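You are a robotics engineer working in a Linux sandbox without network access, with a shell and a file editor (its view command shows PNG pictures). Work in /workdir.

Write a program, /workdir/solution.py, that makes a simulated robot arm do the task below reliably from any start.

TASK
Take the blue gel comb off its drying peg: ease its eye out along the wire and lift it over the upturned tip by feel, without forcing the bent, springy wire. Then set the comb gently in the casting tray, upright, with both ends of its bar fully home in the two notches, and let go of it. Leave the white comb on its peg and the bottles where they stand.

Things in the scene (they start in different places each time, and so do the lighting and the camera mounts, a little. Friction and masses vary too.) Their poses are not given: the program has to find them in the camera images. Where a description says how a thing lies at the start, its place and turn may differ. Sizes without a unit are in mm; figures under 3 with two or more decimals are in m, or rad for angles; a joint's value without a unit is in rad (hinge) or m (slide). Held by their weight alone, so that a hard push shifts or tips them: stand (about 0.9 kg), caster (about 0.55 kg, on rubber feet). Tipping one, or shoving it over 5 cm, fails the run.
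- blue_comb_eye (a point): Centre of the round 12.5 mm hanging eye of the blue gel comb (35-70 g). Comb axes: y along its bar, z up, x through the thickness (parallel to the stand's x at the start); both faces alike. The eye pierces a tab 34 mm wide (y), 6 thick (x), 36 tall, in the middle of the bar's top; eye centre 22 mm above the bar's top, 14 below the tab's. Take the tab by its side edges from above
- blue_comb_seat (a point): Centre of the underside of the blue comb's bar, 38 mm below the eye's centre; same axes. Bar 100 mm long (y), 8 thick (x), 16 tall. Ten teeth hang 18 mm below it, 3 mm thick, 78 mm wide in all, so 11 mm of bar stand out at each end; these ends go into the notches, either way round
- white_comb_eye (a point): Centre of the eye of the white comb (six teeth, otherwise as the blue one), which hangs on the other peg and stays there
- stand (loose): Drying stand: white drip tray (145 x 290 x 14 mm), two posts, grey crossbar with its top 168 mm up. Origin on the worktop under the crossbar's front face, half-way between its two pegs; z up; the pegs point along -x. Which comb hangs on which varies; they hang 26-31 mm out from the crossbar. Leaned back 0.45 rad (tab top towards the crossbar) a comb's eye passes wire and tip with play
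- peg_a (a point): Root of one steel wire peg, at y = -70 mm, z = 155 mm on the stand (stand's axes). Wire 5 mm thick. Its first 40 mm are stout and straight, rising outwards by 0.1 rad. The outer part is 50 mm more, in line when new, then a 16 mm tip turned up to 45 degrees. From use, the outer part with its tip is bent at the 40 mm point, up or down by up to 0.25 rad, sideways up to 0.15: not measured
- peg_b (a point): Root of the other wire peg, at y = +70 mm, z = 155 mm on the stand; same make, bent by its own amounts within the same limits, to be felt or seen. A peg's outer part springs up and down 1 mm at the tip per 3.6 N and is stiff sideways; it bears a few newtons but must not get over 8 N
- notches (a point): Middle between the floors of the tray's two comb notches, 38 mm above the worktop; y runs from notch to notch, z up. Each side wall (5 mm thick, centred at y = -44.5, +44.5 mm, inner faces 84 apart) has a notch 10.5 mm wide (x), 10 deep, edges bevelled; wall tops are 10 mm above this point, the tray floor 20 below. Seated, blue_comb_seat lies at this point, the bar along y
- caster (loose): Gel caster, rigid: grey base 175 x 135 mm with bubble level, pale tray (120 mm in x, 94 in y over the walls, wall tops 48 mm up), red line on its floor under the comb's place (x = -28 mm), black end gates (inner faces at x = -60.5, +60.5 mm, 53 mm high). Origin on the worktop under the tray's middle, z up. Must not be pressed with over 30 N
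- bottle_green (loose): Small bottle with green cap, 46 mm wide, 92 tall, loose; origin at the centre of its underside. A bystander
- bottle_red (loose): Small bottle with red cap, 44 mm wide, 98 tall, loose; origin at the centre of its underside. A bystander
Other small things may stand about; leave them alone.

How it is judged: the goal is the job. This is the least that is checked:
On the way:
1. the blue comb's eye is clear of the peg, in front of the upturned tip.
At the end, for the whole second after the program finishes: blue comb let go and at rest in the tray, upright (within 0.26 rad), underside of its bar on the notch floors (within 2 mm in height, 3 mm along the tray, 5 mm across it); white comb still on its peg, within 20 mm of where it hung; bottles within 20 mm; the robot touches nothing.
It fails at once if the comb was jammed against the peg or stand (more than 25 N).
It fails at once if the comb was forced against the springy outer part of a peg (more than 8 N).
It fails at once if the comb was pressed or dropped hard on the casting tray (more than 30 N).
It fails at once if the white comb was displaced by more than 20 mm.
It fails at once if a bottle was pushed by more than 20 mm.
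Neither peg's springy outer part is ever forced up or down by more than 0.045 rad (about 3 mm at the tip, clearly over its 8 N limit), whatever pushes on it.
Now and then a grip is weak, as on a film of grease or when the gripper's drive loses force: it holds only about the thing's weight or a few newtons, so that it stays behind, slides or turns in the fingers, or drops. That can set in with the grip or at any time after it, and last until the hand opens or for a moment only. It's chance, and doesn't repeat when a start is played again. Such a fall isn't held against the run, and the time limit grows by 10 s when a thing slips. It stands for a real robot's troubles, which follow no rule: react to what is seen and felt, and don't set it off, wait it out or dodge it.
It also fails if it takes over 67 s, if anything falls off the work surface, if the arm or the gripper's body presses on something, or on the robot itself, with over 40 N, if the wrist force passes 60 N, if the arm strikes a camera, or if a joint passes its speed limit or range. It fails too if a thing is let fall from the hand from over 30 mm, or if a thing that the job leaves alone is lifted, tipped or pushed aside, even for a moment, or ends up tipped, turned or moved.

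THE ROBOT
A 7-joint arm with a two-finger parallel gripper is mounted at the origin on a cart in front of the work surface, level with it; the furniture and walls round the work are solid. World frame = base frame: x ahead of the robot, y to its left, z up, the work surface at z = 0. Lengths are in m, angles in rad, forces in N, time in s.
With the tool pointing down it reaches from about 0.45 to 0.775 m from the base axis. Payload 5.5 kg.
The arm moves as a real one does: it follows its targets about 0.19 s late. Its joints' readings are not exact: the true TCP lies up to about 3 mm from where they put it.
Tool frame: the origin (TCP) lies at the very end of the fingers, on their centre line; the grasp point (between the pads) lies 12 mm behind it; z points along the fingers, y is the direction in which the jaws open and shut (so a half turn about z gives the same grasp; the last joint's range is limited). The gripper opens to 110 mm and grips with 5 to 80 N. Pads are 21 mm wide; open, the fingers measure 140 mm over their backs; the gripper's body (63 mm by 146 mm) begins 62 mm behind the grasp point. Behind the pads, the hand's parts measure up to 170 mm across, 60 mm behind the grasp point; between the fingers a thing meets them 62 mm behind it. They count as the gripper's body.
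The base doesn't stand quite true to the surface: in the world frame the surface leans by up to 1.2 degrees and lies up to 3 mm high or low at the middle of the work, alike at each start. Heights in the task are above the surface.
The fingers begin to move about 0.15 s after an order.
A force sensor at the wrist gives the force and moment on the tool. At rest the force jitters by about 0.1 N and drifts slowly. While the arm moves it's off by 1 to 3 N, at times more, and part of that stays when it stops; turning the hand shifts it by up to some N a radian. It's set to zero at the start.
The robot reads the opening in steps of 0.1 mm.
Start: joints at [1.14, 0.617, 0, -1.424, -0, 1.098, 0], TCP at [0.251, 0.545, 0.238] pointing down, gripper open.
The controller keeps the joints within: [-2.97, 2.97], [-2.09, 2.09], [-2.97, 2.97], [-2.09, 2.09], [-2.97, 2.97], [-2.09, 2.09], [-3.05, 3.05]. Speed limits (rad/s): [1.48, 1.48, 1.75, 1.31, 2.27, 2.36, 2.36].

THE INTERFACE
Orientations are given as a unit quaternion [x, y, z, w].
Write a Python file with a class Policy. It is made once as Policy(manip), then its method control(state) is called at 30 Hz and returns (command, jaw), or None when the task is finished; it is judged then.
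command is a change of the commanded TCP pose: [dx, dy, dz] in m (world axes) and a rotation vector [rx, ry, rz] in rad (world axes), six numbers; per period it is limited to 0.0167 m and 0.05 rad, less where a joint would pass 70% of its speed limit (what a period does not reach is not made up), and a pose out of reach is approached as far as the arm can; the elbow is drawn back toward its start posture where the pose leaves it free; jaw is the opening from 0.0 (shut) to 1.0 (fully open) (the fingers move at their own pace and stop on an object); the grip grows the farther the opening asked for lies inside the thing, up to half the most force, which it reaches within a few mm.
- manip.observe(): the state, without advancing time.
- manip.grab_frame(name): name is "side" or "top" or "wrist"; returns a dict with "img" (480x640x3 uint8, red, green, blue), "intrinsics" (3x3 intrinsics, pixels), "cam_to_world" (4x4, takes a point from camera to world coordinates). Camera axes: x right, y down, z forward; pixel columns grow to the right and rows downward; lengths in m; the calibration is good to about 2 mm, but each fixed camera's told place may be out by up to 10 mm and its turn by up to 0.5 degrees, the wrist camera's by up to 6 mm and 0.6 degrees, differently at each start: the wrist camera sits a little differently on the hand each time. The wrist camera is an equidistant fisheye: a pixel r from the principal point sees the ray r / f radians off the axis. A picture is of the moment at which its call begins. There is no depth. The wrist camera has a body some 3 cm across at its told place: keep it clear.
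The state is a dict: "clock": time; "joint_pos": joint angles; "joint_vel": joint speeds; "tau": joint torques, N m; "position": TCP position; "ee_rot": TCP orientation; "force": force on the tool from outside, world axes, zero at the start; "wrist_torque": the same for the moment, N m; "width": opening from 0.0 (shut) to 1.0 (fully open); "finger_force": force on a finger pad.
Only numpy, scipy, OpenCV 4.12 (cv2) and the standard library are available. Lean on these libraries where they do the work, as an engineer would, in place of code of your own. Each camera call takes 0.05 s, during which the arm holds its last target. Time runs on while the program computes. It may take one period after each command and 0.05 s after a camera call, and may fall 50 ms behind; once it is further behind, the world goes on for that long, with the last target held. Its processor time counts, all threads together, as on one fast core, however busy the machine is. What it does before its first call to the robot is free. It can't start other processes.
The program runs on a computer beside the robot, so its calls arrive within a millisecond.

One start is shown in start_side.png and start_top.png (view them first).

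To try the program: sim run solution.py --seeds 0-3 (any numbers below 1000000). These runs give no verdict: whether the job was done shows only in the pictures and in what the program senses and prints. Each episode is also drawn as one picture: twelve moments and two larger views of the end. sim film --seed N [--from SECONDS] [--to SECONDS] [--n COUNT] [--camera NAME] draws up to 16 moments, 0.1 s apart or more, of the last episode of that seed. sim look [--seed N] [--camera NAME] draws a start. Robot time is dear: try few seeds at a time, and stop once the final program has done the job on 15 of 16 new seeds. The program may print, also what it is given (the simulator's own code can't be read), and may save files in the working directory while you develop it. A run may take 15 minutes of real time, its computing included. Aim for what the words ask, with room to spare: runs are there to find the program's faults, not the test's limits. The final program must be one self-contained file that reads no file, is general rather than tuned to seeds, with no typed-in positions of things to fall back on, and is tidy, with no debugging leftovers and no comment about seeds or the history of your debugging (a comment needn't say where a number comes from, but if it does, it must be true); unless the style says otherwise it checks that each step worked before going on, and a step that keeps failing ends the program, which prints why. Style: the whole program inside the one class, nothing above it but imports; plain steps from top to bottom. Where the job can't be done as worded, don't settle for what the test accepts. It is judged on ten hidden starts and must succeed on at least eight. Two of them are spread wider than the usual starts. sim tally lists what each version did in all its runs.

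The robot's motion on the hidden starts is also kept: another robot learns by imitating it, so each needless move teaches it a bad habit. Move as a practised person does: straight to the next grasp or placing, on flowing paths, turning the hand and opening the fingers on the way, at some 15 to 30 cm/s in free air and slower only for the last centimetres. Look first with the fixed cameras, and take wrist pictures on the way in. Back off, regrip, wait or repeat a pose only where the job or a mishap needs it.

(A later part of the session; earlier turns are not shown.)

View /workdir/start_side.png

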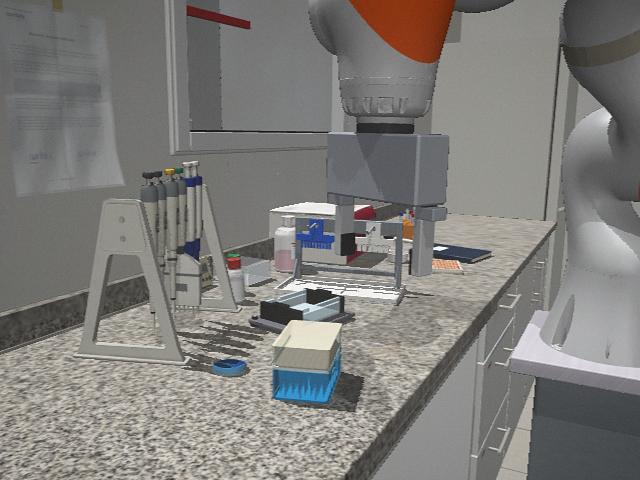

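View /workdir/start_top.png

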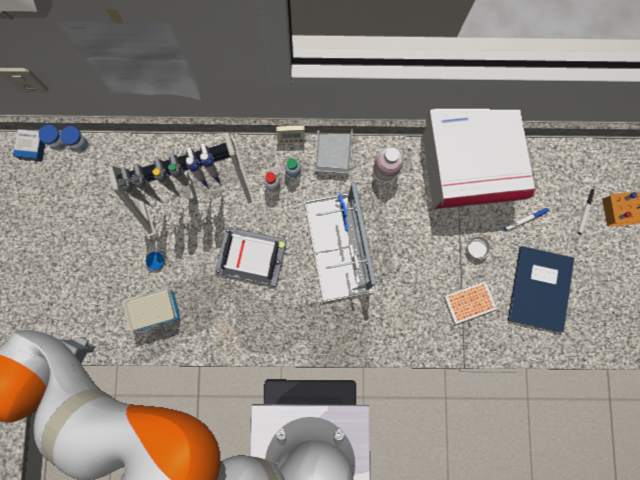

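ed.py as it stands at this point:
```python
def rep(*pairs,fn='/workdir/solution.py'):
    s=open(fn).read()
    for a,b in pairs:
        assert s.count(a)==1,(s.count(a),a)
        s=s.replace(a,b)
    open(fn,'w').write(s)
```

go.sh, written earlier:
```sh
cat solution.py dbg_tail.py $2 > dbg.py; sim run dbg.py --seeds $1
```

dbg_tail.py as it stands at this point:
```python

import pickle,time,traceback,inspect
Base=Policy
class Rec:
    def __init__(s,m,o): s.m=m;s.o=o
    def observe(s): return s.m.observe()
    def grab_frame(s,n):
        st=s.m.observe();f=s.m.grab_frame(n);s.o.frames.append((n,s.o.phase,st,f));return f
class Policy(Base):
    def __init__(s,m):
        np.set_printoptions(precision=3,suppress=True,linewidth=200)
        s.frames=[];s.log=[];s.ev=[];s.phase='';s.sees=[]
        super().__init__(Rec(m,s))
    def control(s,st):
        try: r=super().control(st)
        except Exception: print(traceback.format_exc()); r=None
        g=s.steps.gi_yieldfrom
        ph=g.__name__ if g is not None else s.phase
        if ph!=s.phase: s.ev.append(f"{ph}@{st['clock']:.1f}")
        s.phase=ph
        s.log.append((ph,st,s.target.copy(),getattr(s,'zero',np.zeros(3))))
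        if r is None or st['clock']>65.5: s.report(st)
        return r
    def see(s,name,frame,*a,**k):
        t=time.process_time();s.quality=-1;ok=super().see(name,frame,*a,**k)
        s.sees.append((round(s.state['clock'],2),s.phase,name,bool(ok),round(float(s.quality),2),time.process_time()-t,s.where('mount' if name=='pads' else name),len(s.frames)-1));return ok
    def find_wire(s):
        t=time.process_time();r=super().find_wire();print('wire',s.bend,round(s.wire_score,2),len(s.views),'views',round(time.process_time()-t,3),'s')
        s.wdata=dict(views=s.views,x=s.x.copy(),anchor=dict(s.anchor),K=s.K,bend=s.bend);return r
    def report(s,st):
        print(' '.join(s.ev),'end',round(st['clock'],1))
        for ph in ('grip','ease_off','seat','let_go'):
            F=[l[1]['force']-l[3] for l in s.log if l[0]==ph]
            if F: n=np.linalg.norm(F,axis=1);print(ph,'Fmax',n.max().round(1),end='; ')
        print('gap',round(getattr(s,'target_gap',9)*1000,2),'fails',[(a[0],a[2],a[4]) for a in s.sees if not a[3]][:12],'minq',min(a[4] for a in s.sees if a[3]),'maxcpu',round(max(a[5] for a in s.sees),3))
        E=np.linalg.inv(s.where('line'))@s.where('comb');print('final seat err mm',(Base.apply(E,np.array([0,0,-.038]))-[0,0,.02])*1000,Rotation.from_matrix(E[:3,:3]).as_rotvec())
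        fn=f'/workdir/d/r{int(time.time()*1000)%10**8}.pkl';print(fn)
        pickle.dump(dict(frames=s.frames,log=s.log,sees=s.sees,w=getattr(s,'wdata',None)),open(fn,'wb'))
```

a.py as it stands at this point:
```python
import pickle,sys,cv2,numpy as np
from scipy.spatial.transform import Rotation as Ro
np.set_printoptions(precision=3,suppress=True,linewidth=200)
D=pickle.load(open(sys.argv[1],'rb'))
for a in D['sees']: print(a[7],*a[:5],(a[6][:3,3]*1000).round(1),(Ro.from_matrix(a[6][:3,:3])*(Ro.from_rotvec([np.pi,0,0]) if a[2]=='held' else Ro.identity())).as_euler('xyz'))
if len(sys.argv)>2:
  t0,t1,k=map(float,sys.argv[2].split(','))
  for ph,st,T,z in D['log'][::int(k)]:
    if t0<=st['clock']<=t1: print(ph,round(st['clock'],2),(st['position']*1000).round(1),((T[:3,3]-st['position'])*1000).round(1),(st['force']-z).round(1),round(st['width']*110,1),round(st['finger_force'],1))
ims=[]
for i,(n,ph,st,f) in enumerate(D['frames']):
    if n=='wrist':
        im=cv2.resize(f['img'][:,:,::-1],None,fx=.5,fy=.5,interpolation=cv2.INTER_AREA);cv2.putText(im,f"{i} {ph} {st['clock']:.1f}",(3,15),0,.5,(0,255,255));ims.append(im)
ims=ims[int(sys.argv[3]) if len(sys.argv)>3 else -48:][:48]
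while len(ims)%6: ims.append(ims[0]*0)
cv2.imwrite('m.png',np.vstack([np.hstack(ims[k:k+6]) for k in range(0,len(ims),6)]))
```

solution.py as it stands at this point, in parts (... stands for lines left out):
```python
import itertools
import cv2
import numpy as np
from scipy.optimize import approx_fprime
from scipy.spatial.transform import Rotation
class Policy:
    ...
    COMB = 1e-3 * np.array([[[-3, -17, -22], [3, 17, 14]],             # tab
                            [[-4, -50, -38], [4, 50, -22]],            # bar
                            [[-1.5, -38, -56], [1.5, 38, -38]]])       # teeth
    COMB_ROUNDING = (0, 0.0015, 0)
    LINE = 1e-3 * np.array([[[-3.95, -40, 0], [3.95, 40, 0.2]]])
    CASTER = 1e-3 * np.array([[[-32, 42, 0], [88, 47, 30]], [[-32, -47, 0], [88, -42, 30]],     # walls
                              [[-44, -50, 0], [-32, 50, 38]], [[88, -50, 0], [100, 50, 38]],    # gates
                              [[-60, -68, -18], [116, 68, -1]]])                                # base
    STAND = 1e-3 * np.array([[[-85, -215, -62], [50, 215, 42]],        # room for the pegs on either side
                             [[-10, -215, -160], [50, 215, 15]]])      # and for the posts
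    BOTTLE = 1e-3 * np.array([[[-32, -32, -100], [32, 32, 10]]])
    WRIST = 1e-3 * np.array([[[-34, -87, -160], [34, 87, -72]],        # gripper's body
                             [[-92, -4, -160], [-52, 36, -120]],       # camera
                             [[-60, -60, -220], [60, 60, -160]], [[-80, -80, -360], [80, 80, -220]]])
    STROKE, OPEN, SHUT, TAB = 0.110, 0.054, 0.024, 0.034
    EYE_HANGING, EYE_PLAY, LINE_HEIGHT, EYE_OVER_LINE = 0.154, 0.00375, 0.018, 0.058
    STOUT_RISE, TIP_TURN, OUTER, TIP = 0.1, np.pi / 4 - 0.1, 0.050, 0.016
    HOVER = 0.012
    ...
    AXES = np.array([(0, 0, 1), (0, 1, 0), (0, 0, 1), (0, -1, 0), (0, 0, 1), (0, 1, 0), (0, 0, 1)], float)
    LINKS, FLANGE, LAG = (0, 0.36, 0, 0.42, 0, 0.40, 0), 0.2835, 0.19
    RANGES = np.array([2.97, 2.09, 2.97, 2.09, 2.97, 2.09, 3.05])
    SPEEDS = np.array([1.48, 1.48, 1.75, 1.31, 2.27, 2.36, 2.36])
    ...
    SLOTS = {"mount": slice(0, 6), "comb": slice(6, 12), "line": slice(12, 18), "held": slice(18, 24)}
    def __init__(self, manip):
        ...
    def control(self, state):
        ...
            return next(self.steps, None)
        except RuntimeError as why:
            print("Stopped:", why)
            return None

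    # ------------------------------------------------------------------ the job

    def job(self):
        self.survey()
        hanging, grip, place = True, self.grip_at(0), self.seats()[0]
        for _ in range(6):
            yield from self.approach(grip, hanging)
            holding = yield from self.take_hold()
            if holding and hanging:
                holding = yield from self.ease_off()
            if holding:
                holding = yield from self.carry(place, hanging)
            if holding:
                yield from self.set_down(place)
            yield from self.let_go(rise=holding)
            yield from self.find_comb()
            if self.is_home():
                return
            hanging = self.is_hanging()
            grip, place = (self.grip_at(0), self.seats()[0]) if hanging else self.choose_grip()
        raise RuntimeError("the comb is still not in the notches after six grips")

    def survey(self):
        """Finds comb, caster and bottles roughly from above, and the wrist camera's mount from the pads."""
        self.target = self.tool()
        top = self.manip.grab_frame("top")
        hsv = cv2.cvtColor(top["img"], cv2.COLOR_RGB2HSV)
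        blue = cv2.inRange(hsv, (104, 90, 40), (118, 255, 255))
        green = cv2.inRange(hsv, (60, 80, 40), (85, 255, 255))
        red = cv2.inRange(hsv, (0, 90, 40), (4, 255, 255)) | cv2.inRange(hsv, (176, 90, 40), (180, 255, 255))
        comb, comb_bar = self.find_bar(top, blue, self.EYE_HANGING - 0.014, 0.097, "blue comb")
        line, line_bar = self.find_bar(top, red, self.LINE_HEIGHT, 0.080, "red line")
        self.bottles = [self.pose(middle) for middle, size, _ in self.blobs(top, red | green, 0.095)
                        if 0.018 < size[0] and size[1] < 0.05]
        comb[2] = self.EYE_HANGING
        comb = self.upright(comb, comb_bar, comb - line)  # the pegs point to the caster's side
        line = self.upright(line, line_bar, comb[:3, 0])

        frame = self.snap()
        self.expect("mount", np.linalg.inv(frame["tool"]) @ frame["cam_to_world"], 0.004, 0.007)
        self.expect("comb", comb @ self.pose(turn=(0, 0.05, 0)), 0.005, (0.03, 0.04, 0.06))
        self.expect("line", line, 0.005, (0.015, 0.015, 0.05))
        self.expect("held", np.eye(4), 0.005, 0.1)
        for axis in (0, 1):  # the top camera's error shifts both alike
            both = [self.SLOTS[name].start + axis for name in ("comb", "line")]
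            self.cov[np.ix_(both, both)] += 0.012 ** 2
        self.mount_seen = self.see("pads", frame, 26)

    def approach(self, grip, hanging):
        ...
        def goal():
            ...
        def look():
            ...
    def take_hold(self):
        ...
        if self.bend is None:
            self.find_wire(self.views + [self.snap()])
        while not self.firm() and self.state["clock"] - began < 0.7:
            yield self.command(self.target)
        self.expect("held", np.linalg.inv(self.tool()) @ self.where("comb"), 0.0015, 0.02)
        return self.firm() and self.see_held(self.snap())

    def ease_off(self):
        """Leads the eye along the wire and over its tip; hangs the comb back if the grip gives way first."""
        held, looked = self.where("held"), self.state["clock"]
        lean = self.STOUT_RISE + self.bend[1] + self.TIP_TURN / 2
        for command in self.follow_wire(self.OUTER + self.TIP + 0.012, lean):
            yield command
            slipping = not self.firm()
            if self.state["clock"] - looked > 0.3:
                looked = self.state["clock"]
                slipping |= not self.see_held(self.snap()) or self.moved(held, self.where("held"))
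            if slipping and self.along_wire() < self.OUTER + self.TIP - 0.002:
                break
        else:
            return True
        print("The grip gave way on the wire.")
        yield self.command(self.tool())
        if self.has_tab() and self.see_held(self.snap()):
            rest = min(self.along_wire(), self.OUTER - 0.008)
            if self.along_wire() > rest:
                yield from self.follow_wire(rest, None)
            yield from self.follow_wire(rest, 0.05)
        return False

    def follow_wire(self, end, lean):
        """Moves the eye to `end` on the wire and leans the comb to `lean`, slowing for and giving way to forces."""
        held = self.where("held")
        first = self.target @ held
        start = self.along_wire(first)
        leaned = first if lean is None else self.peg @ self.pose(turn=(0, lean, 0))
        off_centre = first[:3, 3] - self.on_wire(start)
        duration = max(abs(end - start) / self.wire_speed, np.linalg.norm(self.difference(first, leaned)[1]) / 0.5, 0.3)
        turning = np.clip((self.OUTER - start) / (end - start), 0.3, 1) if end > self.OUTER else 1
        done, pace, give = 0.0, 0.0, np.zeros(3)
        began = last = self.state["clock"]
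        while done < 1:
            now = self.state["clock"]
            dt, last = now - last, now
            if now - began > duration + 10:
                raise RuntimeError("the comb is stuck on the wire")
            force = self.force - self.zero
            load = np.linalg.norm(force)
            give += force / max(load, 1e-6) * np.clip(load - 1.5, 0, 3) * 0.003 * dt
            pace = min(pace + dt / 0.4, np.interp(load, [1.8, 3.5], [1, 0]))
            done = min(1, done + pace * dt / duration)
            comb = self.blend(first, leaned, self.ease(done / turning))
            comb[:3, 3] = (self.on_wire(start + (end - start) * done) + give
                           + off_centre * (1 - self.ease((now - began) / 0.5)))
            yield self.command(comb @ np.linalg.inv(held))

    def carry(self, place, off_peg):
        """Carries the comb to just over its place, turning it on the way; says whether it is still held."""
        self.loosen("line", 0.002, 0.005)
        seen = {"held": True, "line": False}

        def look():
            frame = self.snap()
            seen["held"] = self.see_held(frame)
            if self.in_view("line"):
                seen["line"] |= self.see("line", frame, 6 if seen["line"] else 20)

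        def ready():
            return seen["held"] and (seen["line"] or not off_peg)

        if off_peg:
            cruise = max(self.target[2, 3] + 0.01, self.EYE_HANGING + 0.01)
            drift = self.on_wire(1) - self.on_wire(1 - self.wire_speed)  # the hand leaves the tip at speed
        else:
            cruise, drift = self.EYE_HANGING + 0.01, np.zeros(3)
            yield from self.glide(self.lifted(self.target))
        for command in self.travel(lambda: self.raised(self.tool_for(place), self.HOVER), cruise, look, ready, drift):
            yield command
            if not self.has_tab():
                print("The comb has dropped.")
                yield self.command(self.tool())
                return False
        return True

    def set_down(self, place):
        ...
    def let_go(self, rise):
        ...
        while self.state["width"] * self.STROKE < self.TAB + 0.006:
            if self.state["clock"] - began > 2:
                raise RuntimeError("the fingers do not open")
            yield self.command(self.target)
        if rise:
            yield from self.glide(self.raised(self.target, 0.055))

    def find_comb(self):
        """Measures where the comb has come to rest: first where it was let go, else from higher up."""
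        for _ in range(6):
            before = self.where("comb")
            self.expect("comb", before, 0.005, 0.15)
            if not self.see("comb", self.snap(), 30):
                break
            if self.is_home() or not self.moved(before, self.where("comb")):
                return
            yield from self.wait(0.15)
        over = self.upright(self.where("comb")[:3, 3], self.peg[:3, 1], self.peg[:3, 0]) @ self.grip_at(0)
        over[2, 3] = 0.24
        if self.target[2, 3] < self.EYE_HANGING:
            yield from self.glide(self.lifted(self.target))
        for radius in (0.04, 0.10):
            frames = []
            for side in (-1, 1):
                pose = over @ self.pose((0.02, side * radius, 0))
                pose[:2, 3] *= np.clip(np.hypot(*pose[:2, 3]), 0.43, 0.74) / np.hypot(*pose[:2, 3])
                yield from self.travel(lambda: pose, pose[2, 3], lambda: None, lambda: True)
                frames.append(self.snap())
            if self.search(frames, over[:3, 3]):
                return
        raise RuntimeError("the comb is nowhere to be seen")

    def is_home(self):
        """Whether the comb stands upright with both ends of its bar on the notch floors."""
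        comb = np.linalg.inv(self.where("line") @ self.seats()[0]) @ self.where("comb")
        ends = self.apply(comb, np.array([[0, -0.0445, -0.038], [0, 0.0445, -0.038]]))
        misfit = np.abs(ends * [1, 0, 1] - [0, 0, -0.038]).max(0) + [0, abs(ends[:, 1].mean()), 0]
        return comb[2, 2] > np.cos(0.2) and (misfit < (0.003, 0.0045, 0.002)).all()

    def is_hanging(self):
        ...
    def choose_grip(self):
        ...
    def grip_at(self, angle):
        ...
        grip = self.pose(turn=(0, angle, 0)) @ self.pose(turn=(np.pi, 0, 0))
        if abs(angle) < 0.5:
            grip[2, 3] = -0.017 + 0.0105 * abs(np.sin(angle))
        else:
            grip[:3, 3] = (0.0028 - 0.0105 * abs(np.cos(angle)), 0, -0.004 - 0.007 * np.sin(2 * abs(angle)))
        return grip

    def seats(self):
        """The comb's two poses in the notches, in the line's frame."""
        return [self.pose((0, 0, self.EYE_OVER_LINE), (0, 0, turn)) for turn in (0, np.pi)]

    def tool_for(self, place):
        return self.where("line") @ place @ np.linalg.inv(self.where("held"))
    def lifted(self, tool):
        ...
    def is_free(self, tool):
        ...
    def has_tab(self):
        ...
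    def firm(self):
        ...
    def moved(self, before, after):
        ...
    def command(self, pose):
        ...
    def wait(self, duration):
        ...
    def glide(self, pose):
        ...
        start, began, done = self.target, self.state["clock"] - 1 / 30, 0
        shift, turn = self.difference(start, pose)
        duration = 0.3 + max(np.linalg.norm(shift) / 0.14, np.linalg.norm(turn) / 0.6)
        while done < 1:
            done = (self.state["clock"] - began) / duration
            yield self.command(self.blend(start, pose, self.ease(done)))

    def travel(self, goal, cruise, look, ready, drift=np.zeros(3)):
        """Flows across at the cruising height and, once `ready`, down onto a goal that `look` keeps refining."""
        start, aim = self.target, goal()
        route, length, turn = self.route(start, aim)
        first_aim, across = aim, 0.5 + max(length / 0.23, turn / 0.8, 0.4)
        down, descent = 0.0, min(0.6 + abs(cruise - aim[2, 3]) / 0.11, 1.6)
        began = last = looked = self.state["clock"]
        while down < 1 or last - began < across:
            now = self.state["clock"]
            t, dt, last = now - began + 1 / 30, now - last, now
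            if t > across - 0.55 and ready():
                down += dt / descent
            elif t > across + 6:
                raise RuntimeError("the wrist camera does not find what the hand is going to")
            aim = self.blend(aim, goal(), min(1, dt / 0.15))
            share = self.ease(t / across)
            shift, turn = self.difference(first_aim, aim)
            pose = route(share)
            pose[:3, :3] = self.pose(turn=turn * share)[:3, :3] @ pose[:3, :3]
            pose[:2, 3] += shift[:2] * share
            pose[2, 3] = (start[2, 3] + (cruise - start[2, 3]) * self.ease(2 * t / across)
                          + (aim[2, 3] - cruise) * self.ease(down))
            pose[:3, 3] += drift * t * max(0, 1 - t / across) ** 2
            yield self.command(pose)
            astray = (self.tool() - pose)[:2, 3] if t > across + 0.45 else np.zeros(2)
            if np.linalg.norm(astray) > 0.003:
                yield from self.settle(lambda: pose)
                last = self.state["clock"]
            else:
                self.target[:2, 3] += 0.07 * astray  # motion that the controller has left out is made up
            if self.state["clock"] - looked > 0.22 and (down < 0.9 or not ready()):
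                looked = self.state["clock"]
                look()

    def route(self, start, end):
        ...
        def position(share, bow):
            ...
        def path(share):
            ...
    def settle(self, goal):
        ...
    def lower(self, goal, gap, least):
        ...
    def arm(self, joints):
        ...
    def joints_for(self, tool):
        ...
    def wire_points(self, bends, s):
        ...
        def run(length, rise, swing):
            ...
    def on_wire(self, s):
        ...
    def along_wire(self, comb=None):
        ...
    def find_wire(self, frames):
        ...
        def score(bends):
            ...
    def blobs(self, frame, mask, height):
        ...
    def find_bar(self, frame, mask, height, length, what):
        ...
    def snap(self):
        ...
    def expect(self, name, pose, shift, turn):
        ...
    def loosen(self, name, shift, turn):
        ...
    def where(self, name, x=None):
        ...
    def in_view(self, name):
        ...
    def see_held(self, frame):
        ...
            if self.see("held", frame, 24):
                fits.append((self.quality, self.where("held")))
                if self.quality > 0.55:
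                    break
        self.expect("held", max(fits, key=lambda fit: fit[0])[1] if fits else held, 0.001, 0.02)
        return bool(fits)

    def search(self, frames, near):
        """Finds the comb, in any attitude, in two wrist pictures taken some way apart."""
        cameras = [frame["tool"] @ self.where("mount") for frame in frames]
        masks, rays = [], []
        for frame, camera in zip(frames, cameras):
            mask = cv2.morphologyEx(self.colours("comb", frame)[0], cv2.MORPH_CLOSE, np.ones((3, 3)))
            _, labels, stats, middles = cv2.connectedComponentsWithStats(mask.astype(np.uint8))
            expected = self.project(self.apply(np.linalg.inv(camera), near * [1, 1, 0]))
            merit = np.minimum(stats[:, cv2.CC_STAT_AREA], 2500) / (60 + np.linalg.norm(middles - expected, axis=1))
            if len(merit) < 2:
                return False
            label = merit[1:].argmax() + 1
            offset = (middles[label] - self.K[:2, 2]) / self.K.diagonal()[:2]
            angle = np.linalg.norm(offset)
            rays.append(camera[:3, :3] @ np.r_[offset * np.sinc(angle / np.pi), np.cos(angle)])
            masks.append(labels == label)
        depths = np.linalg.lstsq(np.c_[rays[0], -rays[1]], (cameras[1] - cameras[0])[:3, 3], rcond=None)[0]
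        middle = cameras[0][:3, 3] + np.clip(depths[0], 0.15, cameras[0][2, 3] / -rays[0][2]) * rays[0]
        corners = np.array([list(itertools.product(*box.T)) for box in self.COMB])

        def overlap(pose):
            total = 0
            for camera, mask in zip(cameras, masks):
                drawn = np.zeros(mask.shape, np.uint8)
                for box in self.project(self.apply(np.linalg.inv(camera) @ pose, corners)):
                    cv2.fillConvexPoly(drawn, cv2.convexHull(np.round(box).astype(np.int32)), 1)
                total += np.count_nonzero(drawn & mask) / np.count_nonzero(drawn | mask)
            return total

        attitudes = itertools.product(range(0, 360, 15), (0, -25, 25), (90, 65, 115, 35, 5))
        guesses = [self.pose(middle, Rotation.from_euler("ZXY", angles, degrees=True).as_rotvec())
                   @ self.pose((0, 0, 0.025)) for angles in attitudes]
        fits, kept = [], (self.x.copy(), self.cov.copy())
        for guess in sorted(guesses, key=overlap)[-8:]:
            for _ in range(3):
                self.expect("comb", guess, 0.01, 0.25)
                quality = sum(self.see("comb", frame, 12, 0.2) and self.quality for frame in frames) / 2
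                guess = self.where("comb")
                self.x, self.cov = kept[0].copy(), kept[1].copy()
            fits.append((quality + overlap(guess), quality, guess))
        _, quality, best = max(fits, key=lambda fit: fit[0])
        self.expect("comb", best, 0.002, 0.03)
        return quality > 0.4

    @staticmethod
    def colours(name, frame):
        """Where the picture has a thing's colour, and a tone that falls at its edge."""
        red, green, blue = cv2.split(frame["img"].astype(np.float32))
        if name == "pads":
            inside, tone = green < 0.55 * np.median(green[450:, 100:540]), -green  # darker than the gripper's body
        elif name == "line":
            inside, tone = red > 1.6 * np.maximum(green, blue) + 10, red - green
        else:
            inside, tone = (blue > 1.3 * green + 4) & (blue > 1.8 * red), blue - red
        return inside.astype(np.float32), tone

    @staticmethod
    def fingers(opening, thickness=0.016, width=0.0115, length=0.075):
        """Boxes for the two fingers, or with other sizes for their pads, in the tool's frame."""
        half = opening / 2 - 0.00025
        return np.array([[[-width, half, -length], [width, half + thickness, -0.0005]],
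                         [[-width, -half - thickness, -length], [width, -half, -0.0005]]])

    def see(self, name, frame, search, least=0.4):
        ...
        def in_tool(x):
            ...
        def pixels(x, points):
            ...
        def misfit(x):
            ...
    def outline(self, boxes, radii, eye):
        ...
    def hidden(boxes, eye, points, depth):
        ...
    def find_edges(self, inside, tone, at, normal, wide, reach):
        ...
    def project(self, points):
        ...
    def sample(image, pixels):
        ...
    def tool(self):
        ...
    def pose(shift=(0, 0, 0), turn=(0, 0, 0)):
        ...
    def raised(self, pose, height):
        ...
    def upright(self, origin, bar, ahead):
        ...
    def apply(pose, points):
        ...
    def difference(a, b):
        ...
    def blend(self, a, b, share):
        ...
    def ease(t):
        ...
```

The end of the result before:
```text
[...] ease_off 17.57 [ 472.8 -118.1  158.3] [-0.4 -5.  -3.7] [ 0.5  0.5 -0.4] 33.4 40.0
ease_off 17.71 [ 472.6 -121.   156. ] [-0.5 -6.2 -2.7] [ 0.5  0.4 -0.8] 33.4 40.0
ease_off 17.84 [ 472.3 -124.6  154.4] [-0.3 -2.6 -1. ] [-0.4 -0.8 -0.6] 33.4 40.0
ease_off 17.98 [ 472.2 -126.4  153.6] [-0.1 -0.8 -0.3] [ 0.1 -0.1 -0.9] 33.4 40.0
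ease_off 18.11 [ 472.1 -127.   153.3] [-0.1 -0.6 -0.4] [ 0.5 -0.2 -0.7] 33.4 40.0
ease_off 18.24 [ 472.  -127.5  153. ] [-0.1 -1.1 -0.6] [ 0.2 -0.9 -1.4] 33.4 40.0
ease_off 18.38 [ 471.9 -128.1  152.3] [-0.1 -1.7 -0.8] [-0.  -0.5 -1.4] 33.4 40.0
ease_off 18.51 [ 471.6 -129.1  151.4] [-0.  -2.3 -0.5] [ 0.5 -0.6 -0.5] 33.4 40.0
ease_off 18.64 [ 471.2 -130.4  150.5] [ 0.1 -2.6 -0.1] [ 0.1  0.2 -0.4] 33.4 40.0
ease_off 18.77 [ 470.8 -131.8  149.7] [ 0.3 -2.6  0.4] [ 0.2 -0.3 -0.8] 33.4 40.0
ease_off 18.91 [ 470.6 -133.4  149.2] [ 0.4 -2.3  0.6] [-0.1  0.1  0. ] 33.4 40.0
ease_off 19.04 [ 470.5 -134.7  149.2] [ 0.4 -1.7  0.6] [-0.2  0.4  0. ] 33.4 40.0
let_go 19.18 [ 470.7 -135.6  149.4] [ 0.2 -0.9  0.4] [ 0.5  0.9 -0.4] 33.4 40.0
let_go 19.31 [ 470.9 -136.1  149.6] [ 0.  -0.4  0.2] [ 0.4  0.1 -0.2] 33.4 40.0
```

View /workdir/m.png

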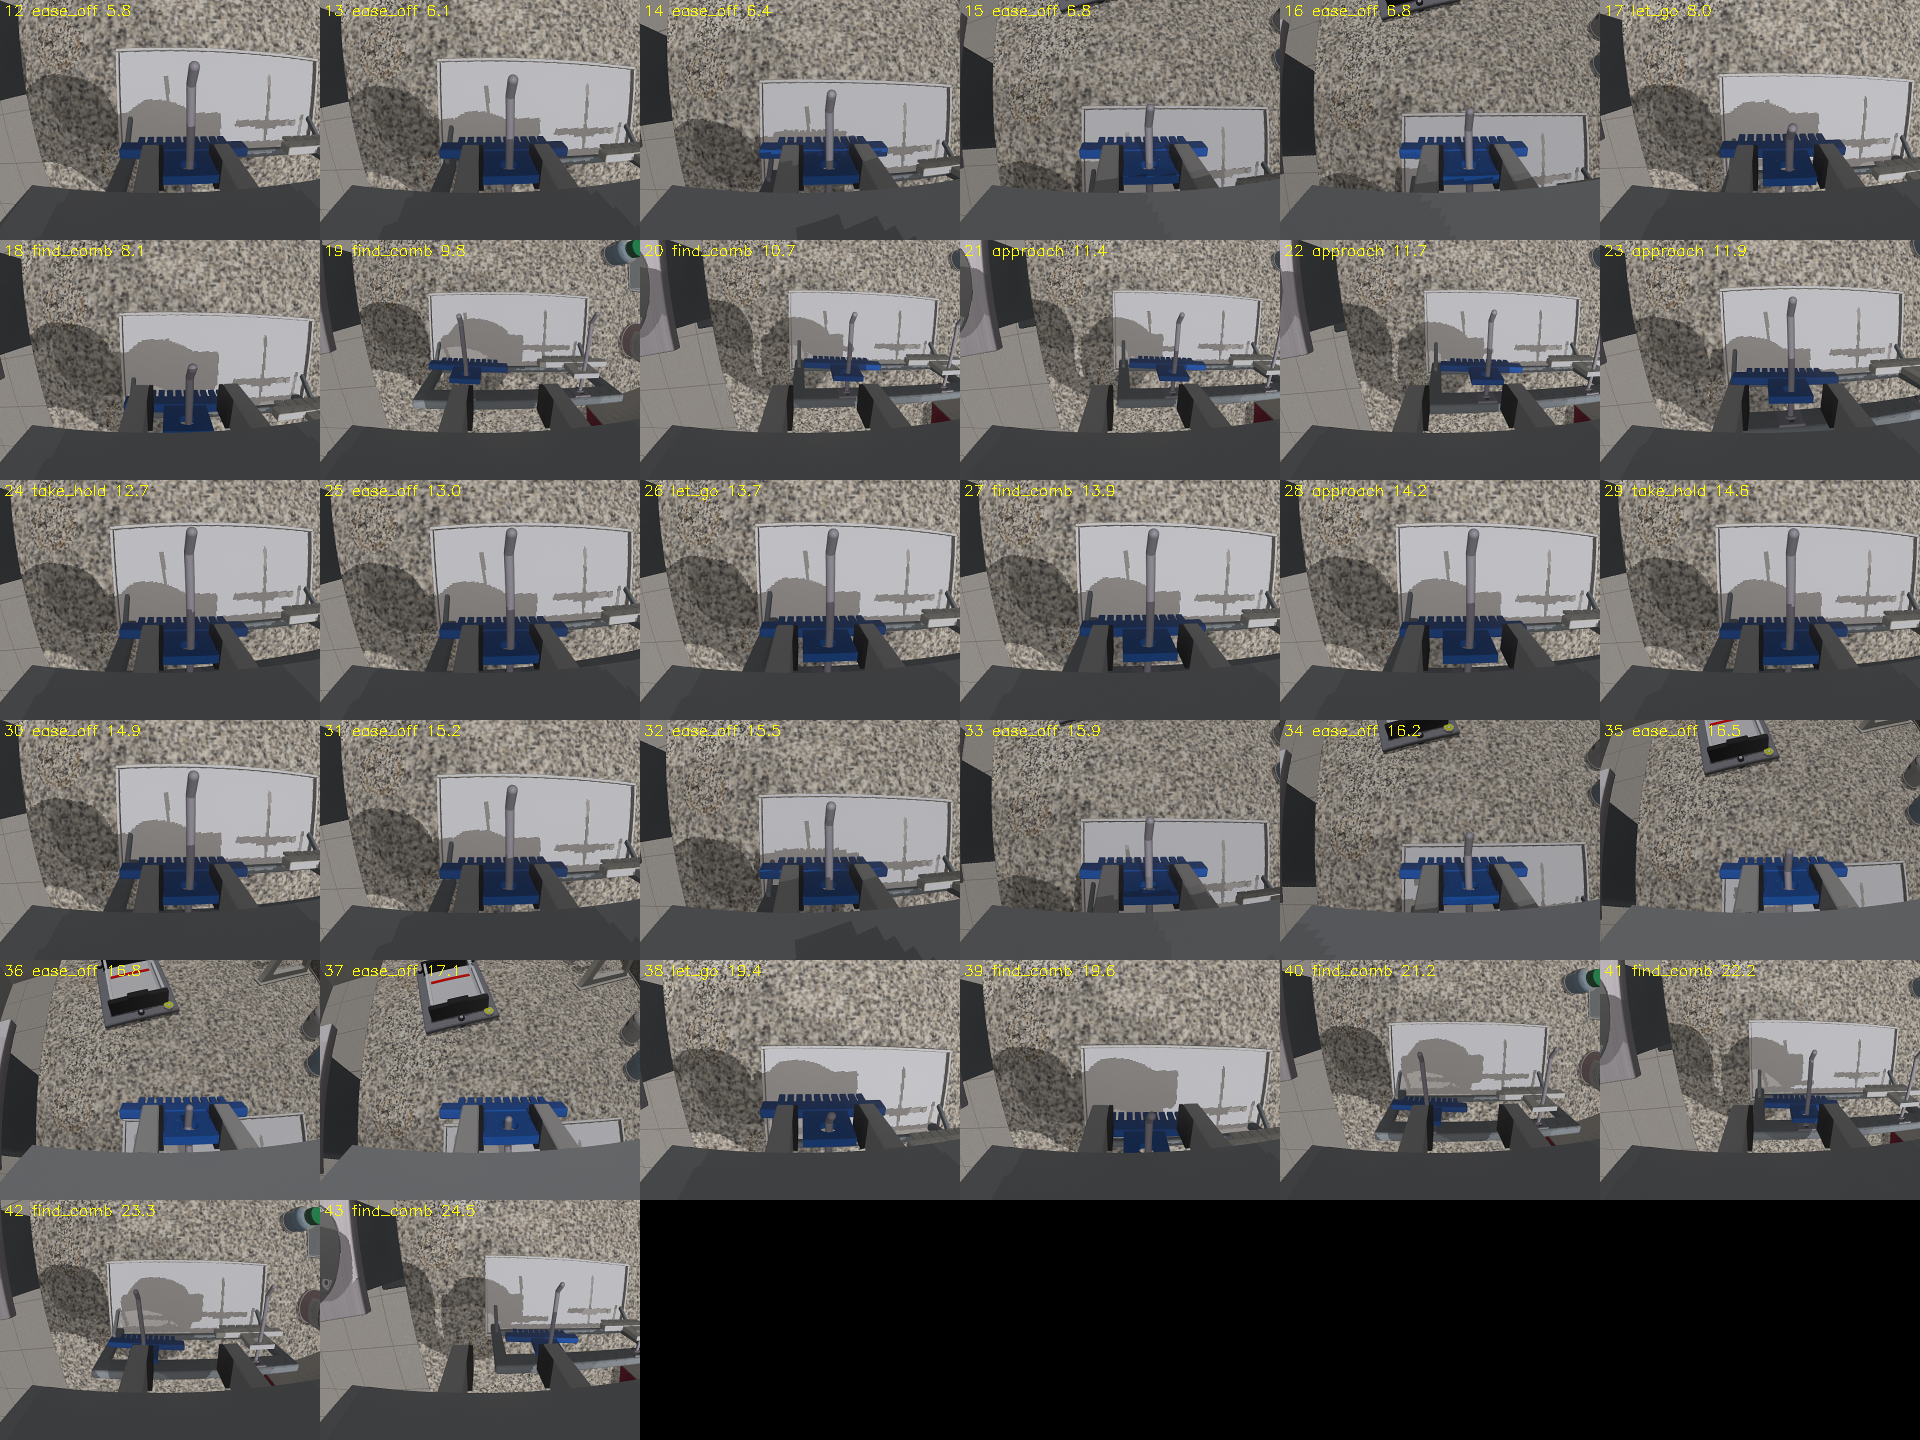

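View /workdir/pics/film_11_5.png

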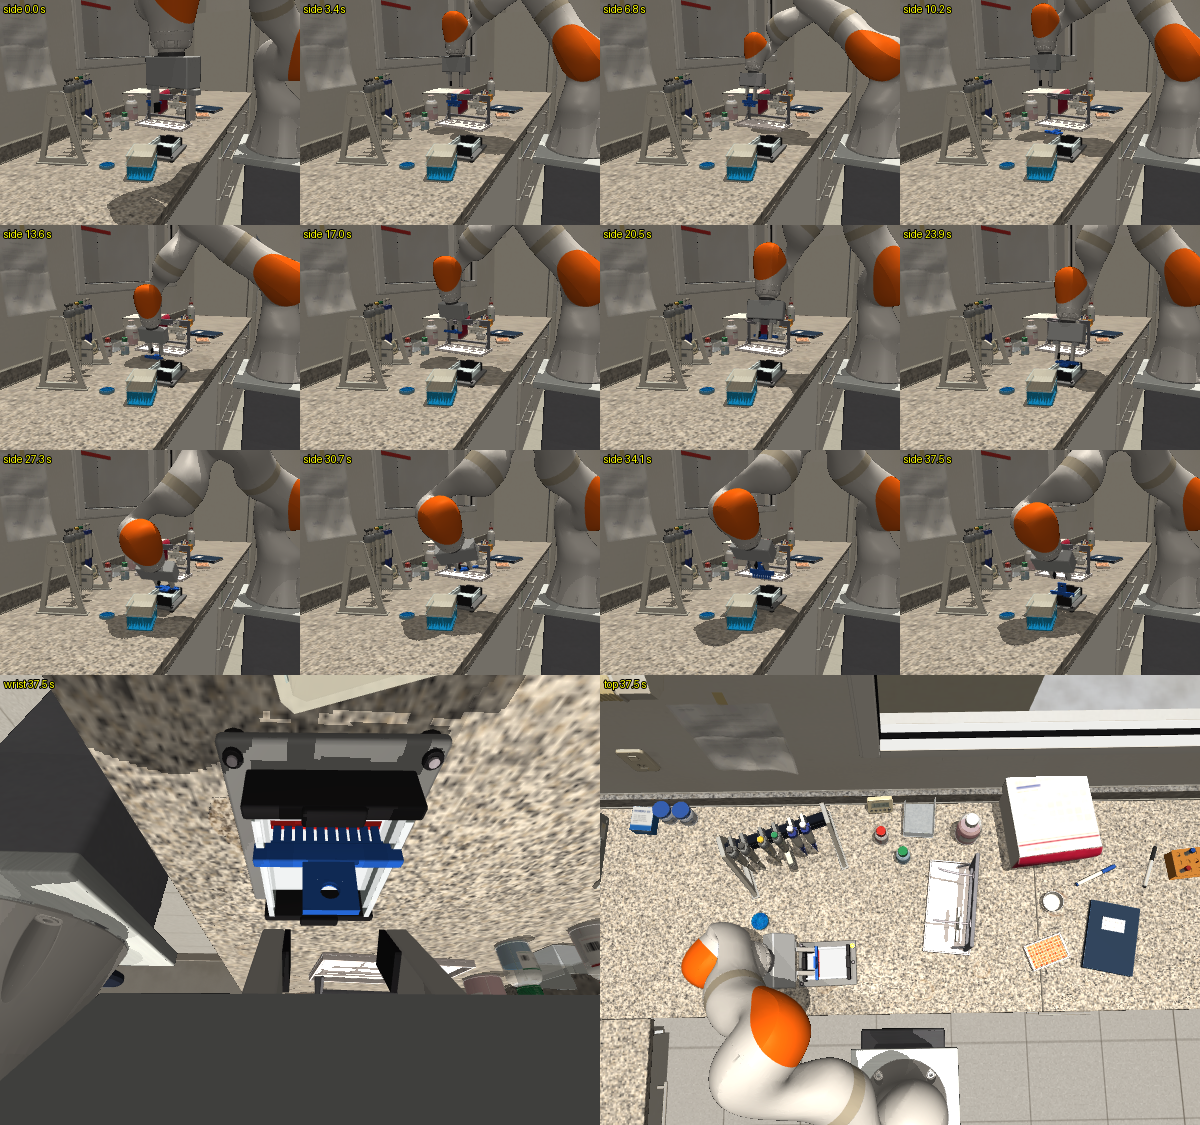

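```bash
cd /workdir; python3 - <<'E'
from ed import rep
s=open('solution.py').read()
def part(a,b): return s[s.index(a):s.index(b)]
rep((part("    def job(self):","    def survey("),'''    def job(self):
        self.survey()
        hanging, grip, place = True, self.grip_at(0), self.seats()[0]
        for _ in range(6):
            yield from self.approach(grip, hanging)
            holding = yield from self.take_hold()
            if holding and hanging:
                holding = yield from self.ease_off()
            on_wire = hanging and not holding
            if holding:
                holding = yield from self.carry(place, hanging)
            if holding:
                yield from self.set_down(place)
            yield from self.let_go(rise=holding)
            yield from self.find_comb(on_wire)
            if self.is_home():
                return
            hanging = self.is_hanging()
            grip, place = (self.grip_on_wire(), self.seats()[0]) if hanging else self.choose_grip()
        raise RuntimeError("the comb is still not in the notches after six grips")

'''),
(part("    def ease_off(self):","    def carry("),'''    def ease_off(self):
        """Leads the eye along the wire and over its tip; hangs the comb back if the grip gives way first."""
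        held, looked = self.where("held"), self.state["clock"]
        lean = self.STOUT_RISE + self.bend[1] + self.TIP_TURN / 2  # half-way between the outer part and the tip
        if self.along_wire() > self.OUTER - 0.015:
            yield from self.follow_wire(self.along_wire(), lean)
        for command in self.follow_wire(self.OUTER + self.TIP + 0.012, lean):
            yield command
            slipping = not self.firm()
            if self.state["clock"] - looked > 0.3:
                looked = self.state["clock"]
                slipping |= not self.see_held(self.snap()) or self.moved(held, self.where("held"))
            if slipping and self.along_wire() < self.OUTER + self.TIP - 0.002:
                break
        else:
            return True
        print("The grip gave way on the wire.")
        yield self.command(self.tool())
        if self.has_tab() and self.see_held(self.snap()) and self.along_wire() > 0.004 - self.bend[0]:
            for command in self.follow_wire(-self.bend[0], 0.05):  # on the outer part it would slide away
                yield command
                if not self.has_tab():
                    break
            yield from self.wait(self.LAG)
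        return False

    def follow_wire(self, end, lean):
        """Moves the eye to `end` on the wire, slowing for and giving way to forces.

        The comb turns to `lean` on the part of the way that lies before the tip.
        """
        held = self.where("held")
        first, leaned = self.target @ held, self.peg @ self.pose(turn=(0, lean, 0))
        start = self.along_wire(first)
        off_centre = first[:3, 3] - self.on_wire(start)
        duration = max(abs(end - start) / self.wire_speed, np.linalg.norm(self.difference(first, leaned)[1]) / 0.5, 0.3)
        turn_from, turn_to = np.minimum((start, end), self.OUTER)
        done, pace, give = 0.0, 0.0, np.zeros(3)
        began = last = self.state["clock"]
        while done < 1:
            now = self.state["clock"]
            dt, last = now - last, now
            if now - began > duration + 10:
                raise RuntimeError("the comb is stuck on the wire")
            force = self.force - self.zero
            load = np.linalg.norm(force)
            give += force / max(load, 1e-6) * np.clip(load - 1.5, 0, 3) * 0.003 * dt
            pace = min(pace + dt / 0.4, np.interp(load, [1.8, 3.5], [1, 0]))
            done = min(1, done + pace * dt / duration)
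            s = start + (end - start) * done
            turned = (s - turn_from) / (turn_to - turn_from) if abs(turn_to - turn_from) > 0.01 else done
            comb = self.blend(first, leaned, self.ease(turned))
            comb[:3, 3] = self.on_wire(s) + give + off_centre * (1 - self.ease((now - began) / 0.5))
            yield self.command(comb @ np.linalg.inv(held))

'''),
(part("    def find_comb(self):","    def is_home("),'''    def find_comb(self, on_wire):
        """Measures where the comb has come to rest: where it was let go, along the wire, or on the bench."""
        for _ in range(6):
            before = self.where("comb")
            self.expect("comb", before, 0.005, 0.15)
            if not self.see("comb", self.snap(), 30):
                break
            if self.is_home() or not self.moved(before, self.where("comb")):
                return
            yield from self.wait(0.15)
        lost_at = self.where("comb")[:3, 3]
        if on_wire:
            yield from self.go_to(self.raised(self.peg @ self.grip_at(0), 0.075))
            places = [self.on_wire(s) - (0, 0, self.EYE_PLAY) for s in np.arange(-0.03, 0.06, 0.012)]
            if self.best_fit([self.pose(place - self.peg[:3, 3]) @ self.peg for place in places], [self.snap()], 0.005, 0.1):
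                return
        elif self.target[2, 3] < 0.13:
            yield from self.glide(self.lifted(self.target))
        over = self.upright((*lost_at[:2], 0.26), self.peg[:3, 1], self.peg[:3, 0]) @ self.grip_at(0)
        for spread in (0.04, 0.10):
            frames = []
            for side in (-1, 1):
                pose = over @ self.pose((0.02, side * spread, 0))
                pose[:2, 3] *= np.clip(np.hypot(*pose[:2, 3]), 0.43, 0.74) / np.hypot(*pose[:2, 3])
                yield from self.go_to(pose)
                frames.append(self.snap())
            if self.best_fit(self.guess_attitudes(frames, lost_at), frames, 0.01, 0.25):
                return
        raise RuntimeError("the comb is nowhere to be seen")

'''),
('''    def seats(self):''','''    def grip_on_wire(self):
        """The grip on a hanging comb, set off outwards if the comb has slid up to the crossbar."""
        return self.pose((np.clip(self.along_wire(self.where("comb")) + 0.019, -0.007, 0), 0, 0)) @ self.grip_at(0)

    def seats(self):'''),
('''    def travel(self''','''    def go_to(self, pose):
        yield from self.travel(lambda: pose, pose[2, 3], lambda: None, lambda: True)

    def travel(self'''),
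(part("    def search(self","    @staticmethod\n    def colours"),'''    def guess_attitudes(self, frames, near):
        """The poses of the comb that best cover the blue patch in two wrist pictures taken some way apart."""
        cameras = [frame["tool"] @ self.where("mount") for frame in frames]
        patches, rays = [], []
        for frame, camera in zip(frames, cameras):
            blue = self.colours("comb", frame)[0].astype(np.uint8)
            count, labels, stats, middles = cv2.connectedComponentsWithStats(
                cv2.morphologyEx(blue, cv2.MORPH_CLOSE, np.ones((13, 13))))
            if count < 2:
                return []
            expected = self.project(self.apply(np.linalg.inv(camera), near * [1, 1, 0]))
            merit = np.minimum(stats[:, cv2.CC_STAT_AREA], 2500) / (60 + np.linalg.norm(middles - expected, axis=1))
            label = merit[1:].argmax() + 1
            offset = (middles[label] - self.K[:2, 2]) / self.K.diagonal()[:2]
            angle = np.linalg.norm(offset)
            rays.append(camera[:3, :3] @ np.r_[offset * np.sinc(angle / np.pi), np.cos(angle)])
            patch = cv2.getRectSubPix((labels == label).astype(np.uint8), (241, 241), middles[label].round())
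            patches.append((np.linalg.inv(camera), middles[label].round() - 120, patch))
        depths = np.linalg.lstsq(np.c_[rays[0], -rays[1]], (cameras[1] - cameras[0])[:3, 3], rcond=None)[0]
        middle = cameras[0][:3, 3] + np.clip(depths[0], 0.15, cameras[0][2, 3] / -rays[0][2]) * rays[0]
        corners = np.array([list(itertools.product(*box.T)) for box in self.COMB])

        def overlap(pose):
            total = 0
            for to_camera, origin, patch in patches:
                drawn = np.zeros_like(patch)
                for box in self.project(self.apply(to_camera @ pose, corners)) - origin:
                    cv2.fillConvexPoly(drawn, cv2.convexHull(box.round().astype(np.int32)), 1)
                total += np.count_nonzero(drawn & patch) / np.count_nonzero(drawn | patch)
            return total

        attitudes = list(itertools.product(range(0, 360, 15), (0, -25, 25), (90, 65, 115, 35, 5)))
        guesses = [self.pose(middle, turn) @ self.pose((0, 0, 0.025))
                   for turn in Rotation.from_euler("ZXY", attitudes, degrees=True).as_rotvec()]
        return sorted(guesses, key=overlap)[-8:]

    def best_fit(self, guesses, frames, shift, turn):
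        """Fits the comb from each guess and keeps the best; says whether that is a good one."""
        fits, kept = [(0, self.where("comb"))], (self.x.copy(), self.cov.copy())
        for guess in guesses:
            for _ in range(3):
                self.expect("comb", guess, shift, turn)
                quality = np.mean([self.see("comb", frame, 12, 0.2) * self.quality for frame in frames])
                guess = self.where("comb")
                self.x, self.cov = kept[0].copy(), kept[1].copy()
                if not quality:
                    break
            fits.append((quality, guess))
        quality, best = max(fits, key=lambda fit: fit[0])
        self.expect("comb", best, 0.002, 0.03)
        return quality > 0.4

'''))
rep(("pickle.dump(dict(frames=s.frames,","pickle.dump(dict(frames=[(a,b,c,dict(f,img=f['img'] if i<24 or i>len(s.frames)-24 else f['img'][::2,::2].copy())) for i,(a,b,c,f) in enumerate(s.frames)][:105],"),fn='dbg_tail.py')
rep(("cv2.resize(f['img'][:,:,::-1],None,fx=.5,fy=.5,","cv2.resize(f['img'][:,:,::-1],(320,240),"),fn='a.py')
E
cat > inj_lose.py <<'E'

B2=Policy
class Policy(B2):
    done=False;on=False
    def control(s,st):
        r=super().control(st)
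        if r is not None and not s.done:
            if s.phase=='ease_off' and (s.on or s.along_wire()>0.04): s.on=True;return r[0],0.042/0.11
            if s.on: s.done=True
        return r
E
bash go.sh 4 inj_wire.py; bash go.sh 4 inj_lose.py; bash go.sh 1 inj_lose.py
```

```text
seed 4: ran (25.75 s)
  peaks (forces smoothed over 0.04 s; joint_speed as a share of its limit): {'wrist_N': 5.39, 'joint_speed': 0.52}
  printed:
    wire [ 0.01   0.21  -0.051] 0.035 6 views 0.09 s
    The grip gave way on the wire.
    The grip gave way on the wire.
    The grip gave way on the wire.
    approach@0.0 take_hold@5.2 ease_off@5.5 let_go@8.2 find_comb@8.4 approach@8.6 take_hold@9.1 ease_off@9.3 let_go@9.6 approach@9.8 take_hold@10.2 ease_off@10.5 let_go@15.2 find_comb@15.3 approach@15.5 take_hold@16.0 ease_off@16.2 carry@19.0 set_down@21.9 let_go@23.5 end 24.4
    take_hold Fmax 0.7; ease_off Fmax 2.8; carry Fmax 4.6; set_down Fmax 3.7; let_go Fmax 6.9; minfinger 12 fails [] minq {'line': 1.0, 'pads': 0.75, 'held': 0.81, 'comb': 0.78} maxcpu 0.017
    final seat err mm [-0.132  0.066 -0.18 ] [ 0.003  0.02  -0.002]
    /workdir/d/r14838213.pkl
seed 4 drawn, picture: /workdir/pics/film_12_4.png
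1 run
seed 4: ran (21.63 s, 0.12 s of it while the program computed)
  peaks (forces smoothed over 0.04 s; joint_speed as a share of its limit): {'wrist_N': 6.18, 'joint_speed': 0.52}
  printed:
    wire [ 0.01   0.21  -0.051] 0.035 6 views 0.086 s
    The grip gave way on the wire.
    approach@0.0 take_hold@5.2 ease_off@5.5 let_go@7.5 find_comb@7.6 approach@9.3 take_hold@11.3 ease_off@11.5 carry@14.8 set_down@17.7 let_go@19.3 end 20.2
    take_hold Fmax 0.7; ease_off Fmax 2.0; carry Fmax 5.0; set_down Fmax 4.4; let_go Fmax 7.5; minfinger 0 fails [(7.57, 'comb', 0.0), (9.32, 'comb', 0.0), (9.32, 'comb', 0.0), (9.32, 'comb', 0.0), (9.32, 'comb', 0.0), (9.32, 'comb', 0.0), (9.32, 'comb', 0.0), (9.81, 'comb', 0.33), (10.81, 'comb', 0.36)] minq {'held': 0.74, 'comb': 0.46, 'line': 1.0, 'pads': 0.75} maxcpu 0.016
    final seat err mm [-0.203  0.307 -0.765] [ 0.001  0.012 -0.005]
    /workdir/d/r14884632.pkl
seed 4 drawn, picture: /workdir/pics/film_13_4.png
1 run
seed 1: ran (19.42 s, 0.07 s of it while the program computed)
  peaks (forces smoothed over 0.04 s; joint_speed as a share of its limit): {'wrist_N': 4.8, 'joint_speed': 0.5}
  printed:
    wire [ 0.012 -0.068 -0.1  ] 0.035 6 views 0.116 s
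    The grip gave way on the wire.
    approach@0.0 take_hold@4.8 ease_off@5.0 let_go@7.2 find_comb@7.2 approach@8.7 take_hold@10.6 ease_off@10.9 carry@13.1 set_down@15.6 let_go@17.2 end 18.1
    take_hold Fmax 0.5; ease_off Fmax 1.9; carry Fmax 4.7; set_down Fmax 3.8; let_go Fmax 6.6; minfinger 0 fails [(7.39, 'comb', 0.0), (8.68, 'comb', 0.0), (8.68, 'comb', 0.0), (8.68, 'comb', 0.0), (8.68, 'comb', 0.0), (8.68, 'comb', 0.0), (8.68, 'comb', 0.14), (8.68, 'comb', 0.0), (9.43, 'comb', 0.16), (9.68, 'comb', 0.36), (9.93, 'comb', 0.26), (10.18, 'comb', 0.24)] minq {'pads': 0.68, 'comb': 0.46, 'held': 0.55, 'line': 0.96} maxcpu 0.018
    final seat err mm [-0.178  0.373 -0.319] [ 0.002  0.009 -0.008]
    /workdir/d/r14934926.pkl
seed 1 drawn, picture: /workdir/pics/film_14_1.png
1 run
```

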